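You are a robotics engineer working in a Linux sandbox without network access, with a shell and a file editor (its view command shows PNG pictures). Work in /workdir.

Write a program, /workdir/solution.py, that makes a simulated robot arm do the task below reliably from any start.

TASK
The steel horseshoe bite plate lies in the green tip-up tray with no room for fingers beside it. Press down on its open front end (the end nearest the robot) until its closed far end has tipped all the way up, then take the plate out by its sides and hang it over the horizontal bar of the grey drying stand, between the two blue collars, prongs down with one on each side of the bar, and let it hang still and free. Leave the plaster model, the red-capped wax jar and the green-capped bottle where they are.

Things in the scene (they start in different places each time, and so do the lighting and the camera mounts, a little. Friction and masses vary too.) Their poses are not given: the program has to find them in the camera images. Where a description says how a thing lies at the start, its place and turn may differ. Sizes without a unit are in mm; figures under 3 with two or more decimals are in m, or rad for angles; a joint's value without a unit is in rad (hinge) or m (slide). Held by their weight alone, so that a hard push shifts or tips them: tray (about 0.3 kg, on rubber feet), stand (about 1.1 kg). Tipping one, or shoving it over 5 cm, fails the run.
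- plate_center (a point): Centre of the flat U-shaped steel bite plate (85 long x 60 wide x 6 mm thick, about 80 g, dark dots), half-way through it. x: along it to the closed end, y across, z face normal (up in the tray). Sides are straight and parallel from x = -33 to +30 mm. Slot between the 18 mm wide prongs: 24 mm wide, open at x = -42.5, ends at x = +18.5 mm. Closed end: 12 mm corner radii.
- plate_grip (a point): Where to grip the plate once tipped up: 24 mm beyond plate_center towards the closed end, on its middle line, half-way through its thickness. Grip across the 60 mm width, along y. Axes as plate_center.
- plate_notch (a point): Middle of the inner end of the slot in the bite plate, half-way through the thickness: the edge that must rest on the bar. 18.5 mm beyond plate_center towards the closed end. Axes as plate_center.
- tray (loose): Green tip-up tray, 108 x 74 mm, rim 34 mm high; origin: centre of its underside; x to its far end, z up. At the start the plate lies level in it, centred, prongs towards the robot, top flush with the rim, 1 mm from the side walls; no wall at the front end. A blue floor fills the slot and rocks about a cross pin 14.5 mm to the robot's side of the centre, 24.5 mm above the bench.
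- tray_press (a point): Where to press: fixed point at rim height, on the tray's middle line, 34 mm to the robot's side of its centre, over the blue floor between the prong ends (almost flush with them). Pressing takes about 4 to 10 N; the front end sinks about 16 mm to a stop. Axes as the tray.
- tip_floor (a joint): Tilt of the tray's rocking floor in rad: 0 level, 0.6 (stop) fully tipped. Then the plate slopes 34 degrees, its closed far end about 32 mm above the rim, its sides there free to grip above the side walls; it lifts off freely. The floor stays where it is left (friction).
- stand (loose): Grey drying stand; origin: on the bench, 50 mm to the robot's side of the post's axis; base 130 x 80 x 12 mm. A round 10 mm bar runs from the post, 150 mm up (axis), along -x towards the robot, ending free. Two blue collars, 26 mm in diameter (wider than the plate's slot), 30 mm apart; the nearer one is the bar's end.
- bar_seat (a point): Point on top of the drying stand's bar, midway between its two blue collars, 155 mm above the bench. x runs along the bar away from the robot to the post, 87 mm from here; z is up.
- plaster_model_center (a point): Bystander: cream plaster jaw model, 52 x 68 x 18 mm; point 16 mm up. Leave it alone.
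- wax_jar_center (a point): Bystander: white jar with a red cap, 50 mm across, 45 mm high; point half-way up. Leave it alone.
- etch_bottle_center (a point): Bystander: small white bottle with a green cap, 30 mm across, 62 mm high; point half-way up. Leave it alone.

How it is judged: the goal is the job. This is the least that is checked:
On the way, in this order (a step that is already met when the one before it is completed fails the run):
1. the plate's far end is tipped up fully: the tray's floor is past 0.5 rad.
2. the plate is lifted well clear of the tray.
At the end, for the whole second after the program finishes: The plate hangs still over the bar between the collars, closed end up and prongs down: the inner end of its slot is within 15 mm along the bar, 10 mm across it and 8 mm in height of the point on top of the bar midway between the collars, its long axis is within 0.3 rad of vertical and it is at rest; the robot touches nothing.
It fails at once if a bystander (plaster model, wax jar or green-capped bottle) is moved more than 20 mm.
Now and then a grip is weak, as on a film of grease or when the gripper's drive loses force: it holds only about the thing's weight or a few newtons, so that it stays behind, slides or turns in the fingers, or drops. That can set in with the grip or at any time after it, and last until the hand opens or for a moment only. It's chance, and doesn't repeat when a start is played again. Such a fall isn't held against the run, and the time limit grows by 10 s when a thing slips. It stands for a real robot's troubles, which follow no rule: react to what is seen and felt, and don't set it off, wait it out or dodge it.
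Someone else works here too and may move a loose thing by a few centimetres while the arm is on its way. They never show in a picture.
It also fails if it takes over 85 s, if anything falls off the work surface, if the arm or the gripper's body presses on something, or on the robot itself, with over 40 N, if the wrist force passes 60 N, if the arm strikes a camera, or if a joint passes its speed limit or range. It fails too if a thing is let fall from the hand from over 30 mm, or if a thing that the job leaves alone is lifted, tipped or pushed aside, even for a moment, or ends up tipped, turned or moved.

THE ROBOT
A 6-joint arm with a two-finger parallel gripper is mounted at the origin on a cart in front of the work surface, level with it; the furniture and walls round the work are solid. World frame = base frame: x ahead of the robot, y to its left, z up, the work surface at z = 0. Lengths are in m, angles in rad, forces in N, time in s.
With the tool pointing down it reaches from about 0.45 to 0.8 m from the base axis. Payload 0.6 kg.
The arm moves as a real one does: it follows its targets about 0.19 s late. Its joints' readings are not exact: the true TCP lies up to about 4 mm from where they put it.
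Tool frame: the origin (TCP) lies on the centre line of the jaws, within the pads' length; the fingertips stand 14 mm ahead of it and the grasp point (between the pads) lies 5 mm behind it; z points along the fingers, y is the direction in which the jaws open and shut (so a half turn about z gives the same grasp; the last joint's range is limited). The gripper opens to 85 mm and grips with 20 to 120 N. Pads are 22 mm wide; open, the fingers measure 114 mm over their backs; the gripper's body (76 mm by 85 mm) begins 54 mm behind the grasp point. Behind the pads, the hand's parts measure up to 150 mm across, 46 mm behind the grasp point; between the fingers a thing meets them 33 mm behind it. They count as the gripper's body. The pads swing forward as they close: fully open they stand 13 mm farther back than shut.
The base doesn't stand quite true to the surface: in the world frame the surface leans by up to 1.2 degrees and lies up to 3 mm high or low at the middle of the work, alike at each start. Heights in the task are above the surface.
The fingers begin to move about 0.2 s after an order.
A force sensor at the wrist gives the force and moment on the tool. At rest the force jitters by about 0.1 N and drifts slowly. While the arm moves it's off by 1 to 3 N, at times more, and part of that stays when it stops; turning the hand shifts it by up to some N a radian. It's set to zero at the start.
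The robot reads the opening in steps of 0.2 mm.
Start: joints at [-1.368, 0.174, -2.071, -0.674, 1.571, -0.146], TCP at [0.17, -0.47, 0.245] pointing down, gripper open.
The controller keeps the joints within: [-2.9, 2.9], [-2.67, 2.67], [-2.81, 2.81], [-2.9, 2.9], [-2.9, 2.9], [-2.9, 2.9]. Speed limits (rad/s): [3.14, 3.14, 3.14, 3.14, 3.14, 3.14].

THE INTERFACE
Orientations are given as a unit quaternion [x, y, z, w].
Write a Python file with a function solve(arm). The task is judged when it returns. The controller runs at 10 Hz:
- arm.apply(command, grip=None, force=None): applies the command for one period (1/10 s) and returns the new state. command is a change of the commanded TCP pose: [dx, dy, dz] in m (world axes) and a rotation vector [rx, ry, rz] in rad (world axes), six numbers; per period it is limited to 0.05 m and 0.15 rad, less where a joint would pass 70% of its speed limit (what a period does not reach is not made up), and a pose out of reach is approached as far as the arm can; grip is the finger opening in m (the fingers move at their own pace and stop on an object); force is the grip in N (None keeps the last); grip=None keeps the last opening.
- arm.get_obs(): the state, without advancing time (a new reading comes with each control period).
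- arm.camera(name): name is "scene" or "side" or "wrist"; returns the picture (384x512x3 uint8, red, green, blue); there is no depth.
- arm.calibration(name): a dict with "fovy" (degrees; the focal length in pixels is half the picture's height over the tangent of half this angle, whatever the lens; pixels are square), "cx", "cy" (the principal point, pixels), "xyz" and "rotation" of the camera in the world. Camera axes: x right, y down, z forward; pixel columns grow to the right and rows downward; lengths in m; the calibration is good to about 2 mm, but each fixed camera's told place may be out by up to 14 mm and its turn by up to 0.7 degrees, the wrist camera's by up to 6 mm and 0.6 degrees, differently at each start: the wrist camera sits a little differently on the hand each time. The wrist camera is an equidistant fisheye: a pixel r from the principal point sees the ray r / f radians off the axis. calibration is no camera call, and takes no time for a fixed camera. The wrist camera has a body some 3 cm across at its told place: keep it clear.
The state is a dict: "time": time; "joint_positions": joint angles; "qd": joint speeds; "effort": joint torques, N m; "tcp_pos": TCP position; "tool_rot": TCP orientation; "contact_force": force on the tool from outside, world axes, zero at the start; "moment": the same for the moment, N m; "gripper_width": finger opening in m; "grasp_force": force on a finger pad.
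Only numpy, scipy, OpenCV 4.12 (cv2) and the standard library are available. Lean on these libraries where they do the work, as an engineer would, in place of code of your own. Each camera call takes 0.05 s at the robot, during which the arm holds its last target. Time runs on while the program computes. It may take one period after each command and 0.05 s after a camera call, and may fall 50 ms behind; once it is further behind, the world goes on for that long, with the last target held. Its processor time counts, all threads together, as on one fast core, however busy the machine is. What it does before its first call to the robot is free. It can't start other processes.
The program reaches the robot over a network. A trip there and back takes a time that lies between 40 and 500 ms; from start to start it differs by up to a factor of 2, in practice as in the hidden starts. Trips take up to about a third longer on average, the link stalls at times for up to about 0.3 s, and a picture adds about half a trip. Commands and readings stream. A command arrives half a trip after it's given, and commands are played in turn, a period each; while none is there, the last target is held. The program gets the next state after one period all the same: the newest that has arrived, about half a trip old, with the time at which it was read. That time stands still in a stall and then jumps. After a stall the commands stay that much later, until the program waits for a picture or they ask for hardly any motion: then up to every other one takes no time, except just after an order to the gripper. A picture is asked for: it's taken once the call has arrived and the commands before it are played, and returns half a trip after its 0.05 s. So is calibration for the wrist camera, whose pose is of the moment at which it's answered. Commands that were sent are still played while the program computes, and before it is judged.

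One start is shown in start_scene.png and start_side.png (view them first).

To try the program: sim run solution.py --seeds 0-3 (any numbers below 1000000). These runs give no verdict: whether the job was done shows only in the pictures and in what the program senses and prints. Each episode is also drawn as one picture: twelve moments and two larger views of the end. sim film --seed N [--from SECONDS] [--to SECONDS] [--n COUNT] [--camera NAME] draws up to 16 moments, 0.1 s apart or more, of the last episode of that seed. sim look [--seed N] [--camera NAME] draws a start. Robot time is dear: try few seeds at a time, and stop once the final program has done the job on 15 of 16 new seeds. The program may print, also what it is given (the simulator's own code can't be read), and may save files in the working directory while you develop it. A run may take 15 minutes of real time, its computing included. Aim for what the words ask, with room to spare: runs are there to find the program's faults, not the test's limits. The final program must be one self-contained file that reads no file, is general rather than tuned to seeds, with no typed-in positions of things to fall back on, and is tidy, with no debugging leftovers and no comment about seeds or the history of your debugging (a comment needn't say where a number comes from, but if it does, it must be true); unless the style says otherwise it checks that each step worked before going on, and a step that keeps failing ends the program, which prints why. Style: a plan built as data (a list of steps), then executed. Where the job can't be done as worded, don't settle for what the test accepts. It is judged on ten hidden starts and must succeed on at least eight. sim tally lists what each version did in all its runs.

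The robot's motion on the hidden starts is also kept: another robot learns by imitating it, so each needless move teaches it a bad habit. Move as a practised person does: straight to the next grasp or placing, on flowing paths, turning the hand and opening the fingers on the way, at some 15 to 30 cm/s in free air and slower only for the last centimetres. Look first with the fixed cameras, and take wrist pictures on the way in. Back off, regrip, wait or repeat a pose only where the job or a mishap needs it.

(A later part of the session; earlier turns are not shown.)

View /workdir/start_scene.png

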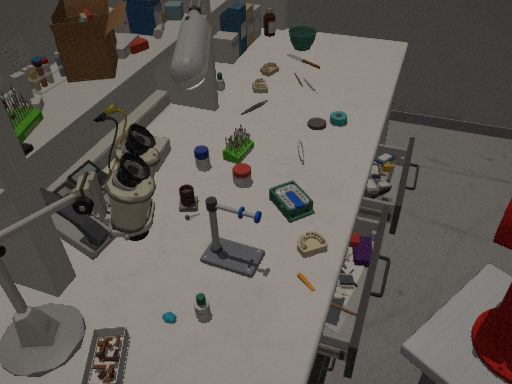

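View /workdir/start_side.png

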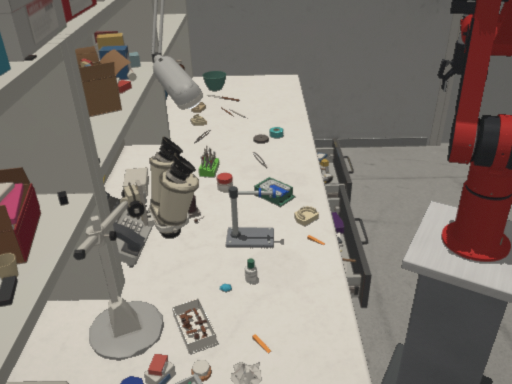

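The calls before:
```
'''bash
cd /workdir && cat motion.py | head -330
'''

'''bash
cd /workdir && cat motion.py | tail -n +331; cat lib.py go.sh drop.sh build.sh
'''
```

```text


# ---------------------------------------------------------------- reach and room

def joints_for(tcp):
    """Joints 2 to 6 for a TCP pose and the place (out, up) of joint 4, or None if out of reach."""
    shoulder, upper, fore, link, offset, hand = 0.2916, 0.3564, 0.2867, 0.2091, 0.0724, 0.2185
    wrist = tcp.at([0, 0, -hand])
    base = heading(np.arctan2(wrist[1], wrist[0]) - np.arcsin(min(offset / np.hypot(*wrist[:2]), 1))).inv()
    wrist, ahead = base.apply(wrist), base.apply(tcp.axis(2))
    lean, swing = np.arctan2(-ahead[2], ahead[0]), np.arcsin(ahead[1])
    out, up = wrist[0] - link * np.sin(lean), wrist[2] - link * np.cos(lean)
    fold = (out ** 2 + (up - shoulder) ** 2 - upper ** 2 - fore ** 2) / (2 * upper * fore)
    if abs(fold) > 0.97:
        return None
    elbow = np.arccos(fold)
    q2 = np.arctan2(out, up - shoulder) - np.arctan2(fore * np.sin(elbow), upper + fore * fold)
    spin = (Rotation.from_euler("YZ", [lean, swing]).inv() * base * tcp.rot).apply([1, 0, 0])
    return np.array([q2, -elbow, lean - q2 - elbow, np.pi / 2 + swing, np.arctan2(-spin[1], spin[2])]), out, up


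def reachable(tcp):
    """Whether the arm takes the pose with its joints in range and its wrist clear of base and bench."""
    solution = joints_for(tcp)
    if solution is None:
        return False
    joints, out, up = solution
    return np.all(np.abs(joints) < [2.5, 2.7, 2.75, 2.6, 2.75]) and out > 0.15 and up > 0.12


def hand_points(width, camera):
    """Points over the hand and the wrist camera, in the tool frame."""
    half, tip = width / 2 / MM, fingertip_z(width) / MM
    # Half depth along x, inner and outer y, and z, in mm, from the fingertips back to the wrist.
    sections = [(11, half, half + 7, tip), (11, half, half + 13, tip - 6), (11, half, half + 14, tip - 22),
                (14, half, half + 20, tip - 38), (19, 0, half, -38), (19, half, min(half + 40, 75), -51),
                (38, 0, 43, -59), (19, 43, 66, -75), (38, 0, 43, -85), (40, 0, 43, -115),
                (45, 0, 45, -145), (45, 0, 45, -175), (45, 0, 45, -205)]
    points = [(x, side * y, z) for depth, inner, outer, z in sections for side in (1, -1)
              for x in (-depth, 0, depth) for y in np.linspace(inner, outer, 3)]
    return np.vstack([np.array(points) * MM, camera + 22 * MM * np.vstack([np.eye(3), -np.eye(3)])])


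def box_distance(frame, low, high, points):
    """Distance of the points from a box, given in mm in the frame; negative inside."""
    local = frame.inv().at(points)
    beyond = np.maximum(np.multiply(low, MM) - local, local - np.multiply(high, MM))
    return np.linalg.norm(np.maximum(beyond, 0), axis=-1) + np.minimum(beyond.max(-1), 0)


def find_clutter(view, tray):
    """Tops (x, y, z) of the coloured things on the bench: red cap, green cap, and low ones like plaster."""
    hue, saturation, value = cv2.split(cv2.cvtColor(view.image, cv2.COLOR_RGB2HSV))
    coloured = (saturation > np.median(saturation[value > 100]) + 28) & (value > 60)
    tops = []
    for mask, height in (((hue < 7) | (hue > 172), 45), ((hue > 35) & (hue < 95), 62), ((hue > 8) & (hue < 32), 18)):
        pixels = np.argwhere(cv2.erode((mask & coloured).astype(np.uint8), np.ones((3, 3))))[::9, ::-1]
        if len(pixels):
            points = view.on_level(pixels, tray.pos[2] + height * MM)
            if height > 50:
                below = view.on_level(pixels, tray.pos[2] + 20 * MM)
                points = points[box_distance(tray, (-54, -37, 0), (54, 37, 34), below) > 25 * MM]
            tops.append(points)
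    return np.vstack([np.empty((0, 3)), *tops])


# ---------------------------------------------------------------- robot

PERIOD = 0.1
FREE_SPEED = 0.28
ACCELERATION = 0.55
TURN_LEVER = 0.34       # a turn of 1 rad is paced like this much travel


class StepFailed(Exception):
    """A step did not work; `resume` names the step to go on from, if not its usual one."""

    def __init__(self, reason, resume=None):
        super().__init__(reason)
        self.resume = resume


class Robot:
    """Smooth moves and posed wrist pictures on top of the arm's interface."""

    def __init__(self, arm):
        self.arm = arm
        self.state = arm.get_obs()
        self.target = self.tcp
        told = View.of(arm.camera("wrist"), arm.calibration("wrist"), fisheye=True)
        self.wrist = replace(told, pose=self.tcp.inv() @ told.pose)
        self.pad_views = [(self.wrist, self.width)]
        self.mount_measured = False

    @property
    def tcp(self):
        return Pose(np.array(self.state["tcp_pos"]), Rotation.from_quat(self.state["tool_rot"]))

    @property
    def width(self):
        return self.state["gripper_width"]

    @property
    def push(self):
        """Upward force on the tool."""
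        return self.state["contact_force"][2]

    def send(self, pose, grip=None, force=None):
        turn = (pose.rot * self.target.rot.inv()).as_rotvec()
        self.state = self.arm.apply(np.r_[pose.pos - self.target.pos, turn], grip=grip, force=force)
        self.target = pose

    def hold(self, periods, grip=None, force=None):
        for _ in range(periods):
            self.send(self.target, grip, force)

    def move(self, goal, via=(), speed=FREE_SPEED, end_speed=0.0, turning=(0.0, 1.0), grip=None,
             grip_from=0.0, watch=None):
        """Follow the Bezier curve through `via` to the goal, turning over a part of the way."""
        start = self.target
        u = np.linspace(0, 1, 200)
        path = bezier([start.pos, *via, goal.pos], u)
        phase = np.clip((u - turning[0]) / (turning[1] - turning[0]), 0, 1)
        phase = phase * phase * (3 - 2 * phase)
        turn = short_turn(start, goal)
        steps = np.hypot(np.linalg.norm(np.diff(path, axis=0), axis=1),
                         np.diff(phase) * np.linalg.norm(turn) * TURN_LEVER) + 1e-9
        run = np.cumsum(steps) - steps / 2
        pace = np.minimum(speed, np.sqrt(2 * ACCELERATION * np.minimum(
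            run, 0.7 * (steps.sum() - run) + end_speed ** 2 / (2 * ACCELERATION))))
        clock = np.r_[0, np.cumsum(steps / pace)]
        for t in np.linspace(0, clock[-1], int(np.ceil(clock[-1] / PERIOD)) + 1)[1:]:
            pos = np.array([np.interp(t, clock, path[:, axis]) for axis in range(3)])
            rot = Rotation.from_rotvec(np.interp(t, clock, phase) * turn) * start.rot
            self.send(Pose(pos, rot), grip if np.interp(t, clock, u) >= grip_from else None)
            if watch:
                watch()

    def feel_down(self, lowest, limit, lead, watch=None):
        """Creep down, no farther than `lowest`, until the upward force reaches `limit`; tell whether it did.

        The target stays within about `lead` of the arm, which bounds the force however late it is felt.
        """
        waited = 0
        while self.push < limit:
            left = self.target.pos[2] - lowest
            waited += left < 0.01 * MM
            if waited > 6:
                return False
            slack = self.target.pos[2] - (self.tcp.pos[2] - lead)
            self.send(self.target.shifted(-UP * np.clip(min(max(slack, 0.15 * MM), left), 0, 1.5 * MM)))
            if watch:
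                watch()
        return True

    def recoil(self, grip=None):
        """Break off a move at once, drawing the target back up to a little above the arm."""
        self.send(self.target.shifted(UP * np.clip(self.tcp.pos[2] + 0.01 - self.target.pos[2], 0, 0.045)), grip)

    def set_fingers(self, width, force=None):
        """Order an opening and wait until the fingers have stopped."""
        first, since = self.width, self.state["time"]
        for _ in range(25):
            before, stamp = self.width, self.state["time"]
            self.hold(1, width, force)
            stopped = abs(self.width - before) < 0.5 * MM and self.state["time"] > stamp + 0.05
            if stopped and (abs(self.width - first) > 3 * MM or self.state["time"] > since + 1.4):
                return

    def look(self, settle=2):
        """A wrist picture, posed in the world, once the arm has caught up with its target."""
        self.hold(settle)
        image = self.arm.camera("wrist")
        self.state = self.arm.get_obs()
        self.target = self.tcp
        if not self.mount_measured:
            self.measure_mount(image)
        return replace(self.wrist, image=image, pose=self.tcp @ self.wrist.pose)

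    def measure_mount(self, image):
        """Fit the wrist camera's place on the hand to the pads, open at the start and shut now."""
        self.pad_views.append((replace(self.wrist, image=image), self.width))
        mount, agreed = fit_mount(self.pad_views)
        print("DBG mount", (mount.pos - self.wrist.pose.pos) * 1000, (mount.rot * self.wrist.pose.rot.inv()).as_rotvec(), agreed)
        if agreed < 0.45:
            raise StepFailed("the finger pads were not recognised in the wrist picture")
        self.wrist, self.mount_measured = replace(self.wrist, pose=mount), True


def short_turn(start, goal):
    """Rotation vector from one pose to the other, the way round that keeps the last joint in range."""
    turn = (goal.rot * start.rot.inv()).as_rotvec()
    angle, ends = np.linalg.norm(turn), [joints_for(start), joints_for(goal)]
    if angle > 1 and all(ends) and abs(ends[0][0][-1] - ends[1][0][-1]) > np.pi:
        return turn * (1 - 2 * np.pi / angle)
    return turn


# ---------------------------------------------------------------- the job

GRASP_PITCH = -0.35     # leaning back at the tray leaves the wrist room to stand the plate upright
GRIP_FORCE = 22.0
OPEN_WIDTH = 78 * MM
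PICK_PLAY = 10 * MM     # extra opening round a plate that has fallen among other things
SQUEEZE = 8 * MM        # the fingers are ordered this much narrower than what they hold
PRESS_EDGE = 7.5 * MM   # the shut fingertips bear on a sloping floor this far ahead of their middle
PRONGS_CLEAR = 74 * MM  # notch height over the seat at which the prong tips just clear the collars
LAST_LOOK = 10 * MM     # notch height at which the seat is checked for the last time


def on_floor(tilt):
    """The plate's pose in the tray when the floor is tilted."""
    return Pose(TRAY_PIN, heading(0, tilt)) @ Pose(PLATE_IN_TRAY - TRAY_PIN, heading(0))


class Pick(NamedTuple):
    """A grasp of a stray plate, across its whole width or across one prong."""
    tcp: Pose
    plate: Pose
    slant: float
    across: float
    opening: float

    @property
    def span(self):
        return PRONG_WIDTH if self.across else PLATE_WIDTH

    @property
    def to_hang(self):
        return abs(self.slant) < np.pi / 2

    def above(self, distance):
        """The hand drawn back upwards, in the plane between its fingers."""
        up = UP - self.tcp.axis(1) * self.tcp.axis(1)[2]
        return self.tcp.shifted(distance * up / np.linalg.norm(up))


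class Job:
    """What is known about the scene, and the steps of the plan."""

    def __init__(self, arm):
        self.arm = arm
        self.robot = Robot(arm)
        self.tray = self.seat = self.plate = None
        self.held = None            # the plate's pose in the tool frame
        self.span = PLATE_WIDTH     # the width of what is gripped
        self.hold_in_doubt = False  # whether it may have moved in the fingers since it was gripped
        self.rest_push = 0.0        # the upward force on the tool while the plate hangs free in the hand
        self.overview = None        # the wrist picture in which a lost plate was found
        self.clutter = np.empty((0, 3))

    # ---- poses

    def press_pose(self, tilt=0.0, above=0.0):
        """Shut fingertips on the press point of the floor at a tilt, or above it."""
        point = self.tray.at(TRAY_PIN + heading(0, tilt).apply(TRAY_PRESS - TRAY_PIN))
        rot = hand_rot(self.tray.yaw, 0.0)
        return Pose(point + above * UP - rot.apply([PRESS_EDGE, 0, fingertip_z(0)]), rot)

    def hanging_plate(self, slope=np.pi / 2, drawn=0.0):
        """The plate with its notch on the seat, or drawn off the bar along its length."""
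        rot = heading(self.seat.yaw, slope)
        return Pose(self.seat.pos + rot.apply([drawn, 0, 0] - PLATE_NOTCH), rot)

    def hang_slope(self, held):
        """The most upright slope at which the arm can put the plate on the bar, or None."""
        for slope in np.pi / 2 + np.array([0, -0.06, 0.06, -0.12, 0.12, -0.18, 0.18, -0.24, -0.3]):
            poses = [self.hanging_plate(slope, drawn) @ held.inv() for drawn in (0, PRONGS_CLEAR)]
            if all(map(reachable, poses)) and self.room(poses[0], PLATE_WIDTH) > 3 * MM:
                return slope
        return None

    def hang_pose(self, drawn):
        slope = self.hang_slope(self.held)
        if slope is None:
            raise StepFailed("the bar is out of reach with the plate held like this", "set down")
        return self.hanging_plate(slope, drawn) @ self.held.inv()

    def lookout_pose(self, margin):
        """A pose short of the bar from which the held plate hides nothing within `margin` of the seat."""
        over = self.hang_pose(PRONGS_CLEAR)
        across = np.clip(self.seat.inv().at(self.robot.target.pos)[1], -0.02, 0.02)
        pose = Pose(over.pos + self.seat.rot.apply([0, across, 0.025]),
                    Rotation.from_rotvec(0.3 * self.seat.axis(1)) * over.rot)
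        local = self.seat.inv() @ pose
        eye, ends = local.at(self.robot.wrist.pose.pos), (local @ self.held).at([[42.5 * MM, 0, 0], [-42.5 * MM, 0, 0]])
        hidden = eye[0] + (ends[:, 0] - eye[0]) * eye[2] / (eye[2] - ends[:, 2])
        for back in np.linspace(np.clip(hidden.max() + margin, 0, 0.1), 0, 6):
            if reachable(pose.shifted(-back * self.seat.axis(0))):
                break
        return pose.shifted(-back * self.seat.axis(0))

    def room(self, tcp, width):
        """Least distance from the hand to the tray, the stand and the other things on the bench."""
        points = tcp.at(hand_points(width, self.robot.wrist.pose.pos))
        # The tray; then the stand's base, post, collars and bar.
        boxes = [(self.tray, (-54, -37, -20), (54, 37, 34)), (self.seat, (-28, -40, -175), (102, 40, -143)),
                 (self.seat, (75, -13, -175), (99, 13, 14)), (self.seat, (-23, -13, -18), (21, 13, 8)),
                 (self.seat, (0, -5, -10), (87, 5, 0))]
        room = min(box_distance(*box, points).min() for box in boxes)
        if len(self.clutter):
            apart, nearest = cKDTree(self.clutter[:, :2]).query(points[:, :2])
            room = min(room, np.maximum(apart - 4 * MM, points[:, 2] - self.clutter[nearest, 2] - 2 * MM).min())
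        return room

    def travel(self, goal, width, rise=0.0, watch=None):
        """Move to the goal on the lowest arch, at least `rise` high, that keeps the hand clear."""
        start = self.robot.target
        turn, u = short_turn(start, goal), np.linspace(0.15, 0.85, 8)
        phases = np.clip((u - 0.15) / 0.7, 0, 1)
        rots = Rotation.from_rotvec(np.outer(phases * phases * (3 - 2 * phases), turn)) * start.rot
        lowest = max(start.pos[2], goal.pos[2], min(start.pos[2], goal.pos[2]) + rise)
        for top in lowest + np.array([0, 0.05, 0.1, 0.18, 0.28]):
            via = [np.r_[end.pos[:2], top] for end in (start, start, goal, goal)]
            path = bezier([start.pos, *via, goal.pos], u)
            need = min(12 * MM, self.room(start, width), self.room(goal, width))
            if all(self.room(Pose(pos, rot), width) >= need for pos, rot in zip(path, rots)):
                break
        self.robot.move(goal, via, turning=(0.15, 0.85), grip=None if watch else width, grip_from=0.2, watch=watch)

    # ---- looking

    def sight_in_tray(self, tilt):
        """Find the plate on the tray's floor, expected at a tilt, and with it the tray."""
        view = self.robot.look()
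        for expected in (tilt, FULL_TILT - tilt):
            plate = locate_plate(view, self.tray @ on_floor(expected), 0.1)
            if plate:
                rot = heading(plate.yaw)
                self.plate, self.tray = plate, Pose(plate.pos - rot.apply(on_floor(plate.slope).pos), rot)
```

```text
                print("DBG tray", self.tray.pos, self.tray.yaw, plate.slope, plate.axis(1)[2])
                return
        raise StepFailed("the plate was not seen in the tray")

    def sight_bar(self):
        """From one picture, check how the plate sits in the fingers; tell whether the seat was found too."""
        view = self.robot.look()
        self.check_grip()
        held = locate_held_plate(replace(view, pose=self.robot.wrist.pose), self.held)
        if held is None:
            self.hold_in_doubt = True
        else:
            change = self.held.inv() @ held
            if np.linalg.norm(change.at(PLATE_GRIP) - PLATE_GRIP) > 2.5 * MM or change.rot.magnitude() > 0.06:
                print("The plate has moved in the fingers; allowing for it.")
                print("DBG change", change.at(PLATE_GRIP) - PLATE_GRIP, change.slope)
                self.held, self.hold_in_doubt = held, True
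        seat = locate_seat(view, self.seat, 0.09)
        print("DBG seat", seat and (seat.pos, seat.yaw), collars_in_place(view, self.seat))
        self.seat = seat or self.seat
        return seat is not None or collars_in_place(view, self.seat)

    def grip(self, span):
        """Close the fingers on the plate and check the opening and the force."""
        robot = self.robot
        robot.set_fingers(span - SQUEEZE, GRIP_FORCE)
        if robot.state["grasp_force"] < GRIP_FORCE / 3:
            robot.hold(2)
        print("DBG grip", robot.width, robot.state["grasp_force"], robot.state["contact_force"])
        if abs(robot.width - span) > SQUEEZE / 2 or robot.state["grasp_force"] < GRIP_FORCE / 3:
            robot.set_fingers(span + PICK_PLAY)
            raise StepFailed("the fingers did not close firmly on the plate")
        held = robot.tcp.inv() @ self.plate
        self.held = squared(held) if span == PLATE_WIDTH else held
        self.span, self.hold_in_doubt = span, False

    def check_grip(self):
        """Fail the step if the fingers have closed on nothing, and note a grip that goes weak."""
        if self.robot.width < self.span - SQUEEZE / 2:
            self.plate, self.held = self.robot.tcp @ self.held, None
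            self.robot.recoil(OPEN_WIDTH)
            raise StepFailed("the plate slipped out of the fingers", "find plate")
        if self.robot.state["grasp_force"] < GRIP_FORCE / 2:
            self.hold_in_doubt = True

    def hangs_well(self, plate):
        notch = self.seat.inv().at(plate.at(PLATE_NOTCH))
        print("DBG final", notch, plate.axis(0))
        return np.all(np.abs(notch) < np.array([13, 6, 6]) * MM) and plate.axis(0)[2] > np.cos(0.22)

    # ---- steps

    def survey(self):
        """Find the tray and the stand in the scene camera, and in the side camera if in doubt."""
        trays, seats = [], []
        for name in ("scene", "side"):
            view = View.of(self.arm.camera(name), self.arm.calibration(name))
            trays.append(spot_tray(view))
            seats.append(spot_seat(view))
            (tray, tray_score), (seat, seat_score) = (max(found, key=lambda f: f[1]) for found in (trays, seats))
            if min(tray_score, seat_score) > 0.7:
                break
        if min(tray_score, seat_score) < 0.4:
            raise StepFailed("the tray or the stand was not seen by the fixed cameras")
        self.tray, self.seat = tray, seat
        print("DBG survey", tray.pos, tray.yaw, tray_score, seat.pos, seat.yaw, seat_score)

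    def approach(self):
        """Swing over the tray, shutting the fingers on the way, and find the plate."""
        robot, goal = self.robot, self.press_pose(above=0.10)
        start = robot.target.pos
        middle = (start + goal.pos) / 2
        middle[:2] *= max(1, (0.45 + 0.2 * np.linalg.norm(goal.pos - start)) / np.linalg.norm(middle[:2]))
        middle[2] = max(start[2], goal.pos[2])
        robot.move(goal, [middle], grip=0.0)
        self.sight_in_tray(0.0)

    def aim(self):
        """Come down to just above the press point and make sure the tray is still under it."""
        goal = self.press_pose(above=0.022)
        self.robot.move(goal, [goal.pos + 0.03 * UP], grip=0.0)
        self.sight_in_tray(0.0)
        if np.linalg.norm(self.press_pose(above=0.022).pos - goal.pos) > 12 * MM:
            raise StepFailed("the tray has been moved")

    def tip(self):
        """Press the front end down to its stop, then rise, open the fingers and check the slope."""
        robot = self.robot
        rest = robot.push

        def watch():
            if robot.push - rest > 22:
                robot.recoil()
                robot.move(self.press_pose(above=0.03))
                raise StepFailed("the fingertips met something hard above the stop")

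        robot.move(self.press_pose(above=2 * MM), [self.press_pose(above=10 * MM).pos], speed=0.08, end_speed=0.025)
        robot.move(self.press_pose(FULL_TILT, above=2 * MM), speed=0.025, end_speed=0.025, watch=watch)
        print("DBG press", self.press_pose().pos, self.press_pose(FULL_TILT).pos)
        robot.feel_down(self.press_pose(FULL_TILT).pos[2] - 9 * MM, rest + 13, 3.3 * MM)
        goal = self.press_pose(above=0.04).shifted(self.tray.axis(0) * 0.01)
        robot.move(goal, [robot.target.pos + 0.04 * UP], grip=OPEN_WIDTH, grip_from=0.25)
        self.sight_in_tray(FULL_TILT)
        if self.plate.slope < FULL_TILT - 0.07:
            raise StepFailed(f"the plate has tipped only {self.plate.slope:.2f} rad")

    def grasp(self):
        """Take the tipped-up plate by its sides, the fingertips just above the tray's walls."""
        rot = hand_rot(self.plate.yaw, GRASP_PITCH)
        goal = Pose(self.plate.at(PLATE_GRIP) + rot.apply([0, 0, 2.5 * MM]), rot)
        self.robot.move(goal, [goal.pos + 0.025 * UP], speed=0.2, turning=(0, 0.9))
        self.grip(PLATE_WIDTH)

    def carry(self):
        """Lift the plate out and bring it, turning upright, to where the camera sees both collars."""
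        robot = self.robot
        here, goal = robot.target.pos, self.lookout_pose(0.06)
        robot.move(goal, [here + 0.08 * UP, np.r_[here[:2], max(goal.pos[2], here[2])]], turning=(0.2, 1.0),
                   watch=self.check_grip)
        self.sight_bar()

    def align(self):
        """Bring the prong tips over the gap between the collars and make sure they are there."""
        here, goal = self.robot.target.pos, self.hang_pose(PRONGS_CLEAR)
        over = goal.pos + 0.015 * UP
        self.robot.move(goal, [np.r_[here[:2], over[2]], over] if here[2] < over[2] else [over], watch=self.check_grip)
        if not self.sight_bar():
            raise StepFailed("the collars were not seen")
        better = self.hang_pose(PRONGS_CLEAR)
        if np.linalg.norm((better.pos - goal.pos)[:2]) > 6 * MM or (better.rot * goal.rot.inv()).magnitude() > 0.1:
            return "align"

    def step_back(self):
        """Draw back for a free view of the bar, which the plate can hide."""
        for margin in (0.06, 0.095):
            self.robot.move(self.lookout_pose(margin), [self.robot.target.pos + 0.02 * UP], watch=self.check_grip)
            if self.sight_bar():
                return
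        raise StepFailed("the collars were not seen")

    def back_out(self, reason, entry, resume=None):
        """Draw the plate back off the bar, to where it went on, and fail the step."""
        self.robot.recoil()
        self.robot.move(entry, speed=0.15, watch=self.check_grip)
        raise StepFailed(reason, resume)

    def thread(self):
        """Lower the prongs either side of the bar and check that the stand is still where it was."""
        robot, seat, self.rest_push = self.robot, self.seat, self.robot.push
        entry, inside, goal = (self.hang_pose(drawn) for drawn in (PRONGS_CLEAR, PRONGS_CLEAR - 5 * MM, LAST_LOOK))

        def watch():
            self.check_grip()
            if robot.push > self.rest_push + 7 and robot.tcp.pos[2] > goal.pos[2] + 15 * MM:
                self.back_out("the plate struck something on its way down", entry)

        robot.move(goal, [inside.pos, inside.pos], speed=0.08, turning=(0, 0.4), watch=watch)
        if not self.sight_bar():
            self.back_out("the collars are not where they were", entry)
        if np.linalg.norm((self.seat.pos - seat.pos)[:2]) > 6 * MM:
            self.back_out("the stand has been moved", entry, resume="align")

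    def seat_plate(self):
        """Set the plate down until its notch is felt to rest on the bar."""
        robot = self.robot
        home, doubt = self.hang_pose(0), 5 * MM if self.hold_in_doubt else 0.0
        if robot.push < self.rest_push + 3:
            robot.move(self.hang_pose(2.5 * MM + doubt), speed=0.04, end_speed=0.01, watch=self.check_grip)
        felt = robot.feel_down(home.pos[2] - 7 * MM - doubt, self.rest_push + 3, 2.3 * MM, self.check_grip)
        print("DBG seat z", home.pos, felt, robot.tcp.pos)
        if not felt:
            # A weak grip lets the bar push the plate up between the pads with hardly any force.
            entry, seen = self.hang_pose(PRONGS_CLEAR), self.sight_bar()
            along, across, height = self.seat.inv().at((robot.tcp @ self.held).at(PLATE_NOTCH)) / MM
            if not seen or abs(along) > 12 or abs(across) > 5 or height > 4:
                self.back_out("the bar was not felt under the notch", entry)

    def release(self):
        """Let go and draw the hand back and up."""
        robot = self.robot
        robot.set_fingers(OPEN_WIDTH)
        if robot.width < PLATE_WIDTH + 10 * MM:
            raise StepFailed("the fingers did not open")
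        self.plate, self.held = self.hanging_plate(), None
        robot.move(robot.target.shifted(np.r_[-0.055 * robot.target.axis(2)[:2], 0.06]))

    def verify(self):
        """See that the plate hangs well and still."""
        view = self.robot.look()
        for _ in range(10):
            plate = locate_hanging_plate(view, self.hanging_plate())
            view = self.robot.look(settle=0)
            if plate is None:
                raise StepFailed("the plate was not seen on the bar")
            if not has_swung(view, plate):
                if not self.hangs_well(plate):
                    raise StepFailed("the plate hangs askew")
                along, across, _ = self.seat.inv().at(plate.at(PLATE_NOTCH)) / MM
                print(f"The plate hangs still: {along:.0f} mm along and {across:.0f} mm across the bar "
                      f"from the seat, {np.arccos(min(plate.axis(0)[2], 1)):.2f} rad from upright.")
                return
        raise StepFailed("the plate does not come to rest", "verify")

    # ---- steps after a mishap

    def search_poses(self):
        """Where to look for a lost plate: over the place where it was lost, then round about."""
        lost = self.plate.pos
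        on_bar = self.seat.at([0.055, 0, 0])
        places = [on_bar if np.linalg.norm((lost - self.seat.pos)[:2]) < 0.025 else lost,
                  (self.tray.pos + self.seat.pos) / 2, self.seat.at([0, 0.09, 0]), self.tray.at([0.06, -0.06, 0])]
        for index, place in enumerate(places):
            yaw = self.tray.yaw if np.linalg.norm((place - self.tray.pos)[:2]) < 0.08 else self.seat.yaw
            high = Pose(np.r_[place[:2], self.seat.pos[2] + 0.07] + heading(yaw).apply([-0.03, 0, 0]), hand_rot(yaw, 0))
            low = high.shifted(-0.1 * UP)
            if index == 0 and min(self.room(low, OPEN_WIDTH), self.room(high, OPEN_WIDTH)) > 0.03:
                yield low
            if reachable(high):
                yield high

    def find_plate(self):
        """Look for the plate and choose how to go on."""
        for pose in self.search_poses():
            self.travel(pose, OPEN_WIDTH)
            view = self.robot.look()
            self.seat = locate_seat(view, self.seat, 0.06) or self.seat
            level = Pose(np.r_[pose.pos[:2], self.tray.pos[2] + 0.01], heading(0))
            plate = (locate_plate(view, self.tray @ on_floor(FULL_TILT), 0.06) or locate_plate(view, level, 0.3)
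                     or locate_plate(view, self.hanging_plate(), 0.09)
                     or locate_hanging_plate(view, self.hanging_plate()))
            if plate:
                print("DBG found", plate.pos, plate.yaw, plate.axis(0), plate.axis(2))
                self.plate, self.overview, self.clutter = plate, view, find_clutter(view, self.tray)
                return self.next_for_plate()
        raise StepFailed("the plate was not found")

    def next_for_plate(self):
        """The step that suits the way the plate lies: on the bar, back on the tray's floor, or astray."""
        if self.hangs_well(self.plate):
            return "verify"
        bedded = (self.tray @ on_floor(self.plate.slope)).inv() @ self.plate
        if np.linalg.norm(bedded.pos) < 5 * MM and bedded.rot.magnitude() < 0.1:
            return "grasp" if self.plate.slope > FULL_TILT - 0.07 else "aim"
        return "pick up"

    def plan_pick(self, plate, ways):
        """The first free and reachable grasp of a stray plate, or None.

        A way is a slant (the angle from the fingers to the prongs' direction, negative with the hand
        turned round) and the grasp's distance from the plate's middle line.  An upright hand only
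        serves to move the plate.
        """
        upright = abs(plate.axis(2)[2]) < 0.35
        if plate.axis(2) @ (-self.seat.axis(0) if upright else UP) < 0:
            plate = plate.flipped()
        feet = plate.at(np.array([(x, y, -3) for x in (-40, 40) for y in (-25, 25)]) * MM)[:, 2]
        bench = min(feet.mean() if np.ptp(feet) < 7 * MM else feet.min(), self.tray.pos[2] + 6 * MM)
        side = plate.at(np.mgrid[-33:30.1:1.5, 0:1, -2.5:2.6:1].reshape(3, -1).T * MM)
        for slant, across in ways:
            to_hang, span = abs(slant) < np.pi / 2, PRONG_WIDTH if across else PLATE_WIDTH
            rot = plate.rot * hand_rot(0 if slant > 0 else np.pi, abs(slant) - np.pi / 2)
            tip, hand = fingertip_z(span), hand_points(span, self.robot.wrist.pose.pos)
            for along in np.array((22, 16) if to_hang else (0, -12, -24) if across else (5, 18, -10, -22)) * MM:
                for depth in np.arange(12, -7, -1) * MM:
                    tcp = Pose(plate.at([along, across, 0]) + rot.apply([0, 0, depth - tip]), rot)
                    if tcp.at(hand)[:, 2].min() < bench + 0.7 * MM:
                        continue
                    x, _, z = tcp.inv().at(side).T
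                    if np.sum((np.abs(x) < 11 * MM) & (z < tip)) < 9 or not reachable(tcp):
                        break
                    for play in (18 * MM, PICK_PLAY) if span == PLATE_WIDTH else (PICK_PLAY,):
                        pick = Pick(tcp, plate, slant, across, span + play)
                        if (all(self.room(pick.above(rise), pick.opening) > MM for rise in (0, 0.03, 0.06, 0.1))
                                and (not to_hang or self.hang_slope(tcp.inv() @ plate))):
                            return pick
        return None

    def pick_up(self):
        """Grasp the plate where it has come to lie: for hanging if that can be done, else to move it."""
        robot = self.robot
        ways = [(slant, 0) for slant in (0.63, 0.8, 0.96)]
        ways += [(slant, across) for across in (0, PRONG_MIDDLE, -PRONG_MIDDLE) for slant in (np.pi / 2, -np.pi / 2)]
        on_bar = self.plate.pos[2] > self.seat.pos[2] - 0.06
        pick = self.plan_pick(self.plate, ways[:3] if on_bar else ways)
        if pick is None:
            raise StepFailed("the plate lies where the fingers can't get at it")
        print("DBG pick", pick.tcp.pos, (pick.tcp.inv() @ pick.plate).pos, pick[2:])
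        self.travel(pick.above(0.045), pick.opening)
        view = robot.look()
        seat = self.seat
        closer = locate_plate(view, pick.plate, 0.05)
        if closer:
            better = self.plan_pick(closer, [(pick.slant, pick.across), (pick.slant, -pick.across)])
            if better is None or np.linalg.norm(better.tcp.pos - pick.tcp.pos) > 0.015:
                raise StepFailed("the plate is not where it was")
            pick = better
            print("DBG pick", pick.tcp.pos, (pick.tcp.inv() @ pick.plate).pos, pick[2:])
        elif on_bar:
            self.seat = locate_seat(view, seat, 0.06) or seat
            if np.linalg.norm((self.seat.pos - seat.pos)[:2]) > 6 * MM:
                raise StepFailed("the stand has been moved")
        self.plate, rest, depth = pick.plate, robot.push, pick.tcp.pos[2]
        robot.move(pick.tcp.shifted(5 * MM * UP), [pick.above(0.035).pos, pick.above(0.015).pos],
                   speed=0.08, end_speed=0.01, grip=pick.opening)
        if robot.feel_down(depth, rest + 5, 3 * MM) and robot.tcp.pos[2] > depth + 3 * MM:
            raise StepFailed("the fingers met something beside the plate")
        self.grip(pick.span)
        if on_bar:
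            off_bar = pick.plate.axis(0) * PRONGS_CLEAR
            robot.move(robot.target.shifted(off_bar + 0.03 * UP), [robot.target.pos + off_bar], speed=0.15,
                       watch=self.check_grip)
        return "carry" if pick.to_hang else "set down"

    def free_spot(self):
        """A pose on bare bench from which the plate can be picked up for hanging, or None."""
        view = self.overview or self.robot.look()
        grey = smooth(view.image.min(2))
        bare = np.pad((grey > 0.8 * np.percentile(grey, 70)).astype(np.float32)[1:-1, 1:-1], 1)
        disc = np.mgrid[-60:61:12, -48:49:12, 0:1].reshape(3, -1).T * MM
        spots = []
        for reach in np.arange(0.48, 0.62, 0.025):
            for bearing in np.arctan2(self.tray.pos[1], self.tray.pos[0]) + np.arange(-0.5, 0.9, 0.05):
                rot = heading(bearing)
                spot = Pose(rot.apply([reach, 0, self.tray.pos[2] + PLATE_THICKNESS / 2]), rot)
                share = sample(bare, view.project(spot.at(disc))).mean()
                if share > 0.8:
                    spots.append((np.linalg.norm(spot.pos - self.robot.target.pos) - 2 * share, spot))
        for _, spot in sorted(spots, key=lambda entry: entry[0]):
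            poses = [spot @ self.held.inv(), spot @ Pose(PLATE_GRIP + [0, 0, 0.012], hand_rot(0, -0.6))]
            if all(reachable(pose) and self.room(pose, OPEN_WIDTH) > 0.02 for pose in poses):
                return spot
        return None

    def set_down(self):
        """Lay the plate on bare bench, prongs towards the robot, to take it anew."""
        robot = self.robot
        if self.held.axis(2)[2] > 0:
            self.held = self.held.flipped()
        spot = self.free_spot()
        if spot is None:
            raise StepFailed("there is no free spot to lay the plate down")
        goal = spot @ self.held.inv()
        print("DBG spot", spot.pos, spot.yaw)
        self.travel(goal.shifted(0.008 * UP), self.span, rise=0.09, watch=self.check_grip)
        robot.hold(4)
        if not robot.feel_down(goal.pos[2] - 0.012, robot.push + 3, 2 * MM, self.check_grip):
            raise StepFailed("the bench was not felt under the plate")
        self.plate, self.held = robot.tcp @ self.held, None
        robot.set_fingers(self.span + PICK_PLAY)
        robot.move(robot.target.shifted(0.02 * UP), end_speed=0.1)


class Step(NamedTuple):
    """An action and the step to go on from if it fails.  An action may return the step to follow."""
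    name: str
    action: Callable
    on_failure: str
    then: str | None


PLAN = [
    Step("survey", Job.survey, on_failure="survey", then="approach"),
    Step("approach", Job.approach, on_failure="survey", then="aim"),
    Step("aim", Job.aim, on_failure="aim", then="tip"),
    Step("tip", Job.tip, on_failure="aim", then="grasp"),
    Step("grasp", Job.grasp, on_failure="find plate", then="carry"),
    Step("carry", Job.carry, on_failure="find plate", then="align"),
    Step("align", Job.align, on_failure="step back", then="thread"),
    Step("thread", Job.thread, on_failure="step back", then="seat"),
    Step("seat", Job.seat_plate, on_failure="step back", then="release"),
    Step("release", Job.release, on_failure="release", then="verify"),
    Step("verify", Job.verify, on_failure="find plate", then=None),
    # Only after a mishap:
    Step("step back", Job.step_back, on_failure="step back", then="align"),
    Step("find plate", Job.find_plate, on_failure="find plate", then="pick up"),
    Step("pick up", Job.pick_up, on_failure="find plate", then="carry"),
    Step("set down", Job.set_down, on_failure="set down", then="find plate"),
]
MAX_FAILURES = 3        # of any one step
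MAX_STEPS = 40


def solve(arm):
    job = Job(arm)
    steps = {step.name: step for step in PLAN}
    failures = Counter()
    name = PLAN[0].name
    for _ in range(MAX_STEPS):
        step = steps[name]
        print("DBG >", name, round(job.robot.state["time"], 1))
        try:
            name = step.action(job) or step.then
        except StepFailed as failure:
            failures[step.name] += 1
            if failures[step.name] >= MAX_FAILURES:
                print(f"Giving up: '{step.name}' keeps failing: {failure}.")
                return
            name = failure.resume or step.on_failure
            print(f"'{step.name}' failed: {failure}; going on from '{name}'.")
        if name is None:
            return
    print("Giving up: the plate is still not on the bar after many attempts.")
import sys; sys.path.insert(0,'/workdir')
import percep
from percep import *
import pickle,time
np.set_printoptions(precision=2,suppress=True,linewidth=170)
T=lambda o:Pose(o['tcp_pos'],Rotation.from_quat(o['tool_rot']))
def load(name):
    r=pickle.load(open(f'/workdir/data/{name}.pkl','rb'))
    v0=View.of(r['pics'][0][1],r['cal']['wrist'],True); v0=replace(v0,pose=T(r['obs0']).inv()@v0.pose)
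    W=[p for p in r['pics'][1:] if p[0]=='wrist']
    m,_=fit_mount([(v0,.0854),(replace(v0,image=W[0][1]),W[0][2]['gripper_width'])])
    return r,[(replace(v0,image=im,pose=T(o)@m),o) for n,im,o in W]
def overlay(v,pl,box=(150,170,160,130),S=5):
    x,y,w,h=box; big=cv2.resize(v.image[y:y+h,x:x+w],None,fx=S,fy=S,interpolation=cv2.INTER_CUBIC)
    if pl is not None:
      c,_=plate_outline()
      for z,col in ((.003,(255,0,0)),(-.003,(0,255,0))):
        cv2.polylines(big,[((v.project(pl.at(np.c_[c,np.full(len(c),z)]))-[x,y]+.5)*S).astype('i4')],True,col,1)
    return big
def sheet(ims,n):
    while len(ims)%n: ims.append(ims[0]*0)
    cv2.imwrite('/tmp/m.png',np.vstack([np.hstack(ims[i:i+n]) for i in range(0,len(ims),n)])[...,::-1])
#!/bin/bash
# usage: go.sh tag seeds...
cd /workdir; tag=$1; shift
cat percep.py motion.py $EXTRA harness.py > dev.py
for s in "$@"; do sim run dev.py --seeds $s; mv data/last.pkl data/${tag}_$s.pkl; done
#!/bin/bash
# drop.sh seed periods_after_grip_order width nperiods
cat > /workdir/x2.py <<X

_h = {'n': None}
def HOOK(rec, c, grip):
    if _h['n'] is None and grip is not None and abs(grip - 0.052) < 1e-6: _h['n'] = 0
    if _h['n'] is not None:
        _h['n'] += 1
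        if $2 <= _h['n'] < $2 + $4: grip = $3
        if _h['n'] == $2 + $4 and grip is None: grip = 0.052
    return c, grip
X
EXTRA=x2.py /workdir/go.sh d$2 $1 | grep -v -E "DBG (survey|mount|press|felt)"
cd /workdir; cat percep.py motion.py | grep -v '"DBG' > solution.py
```

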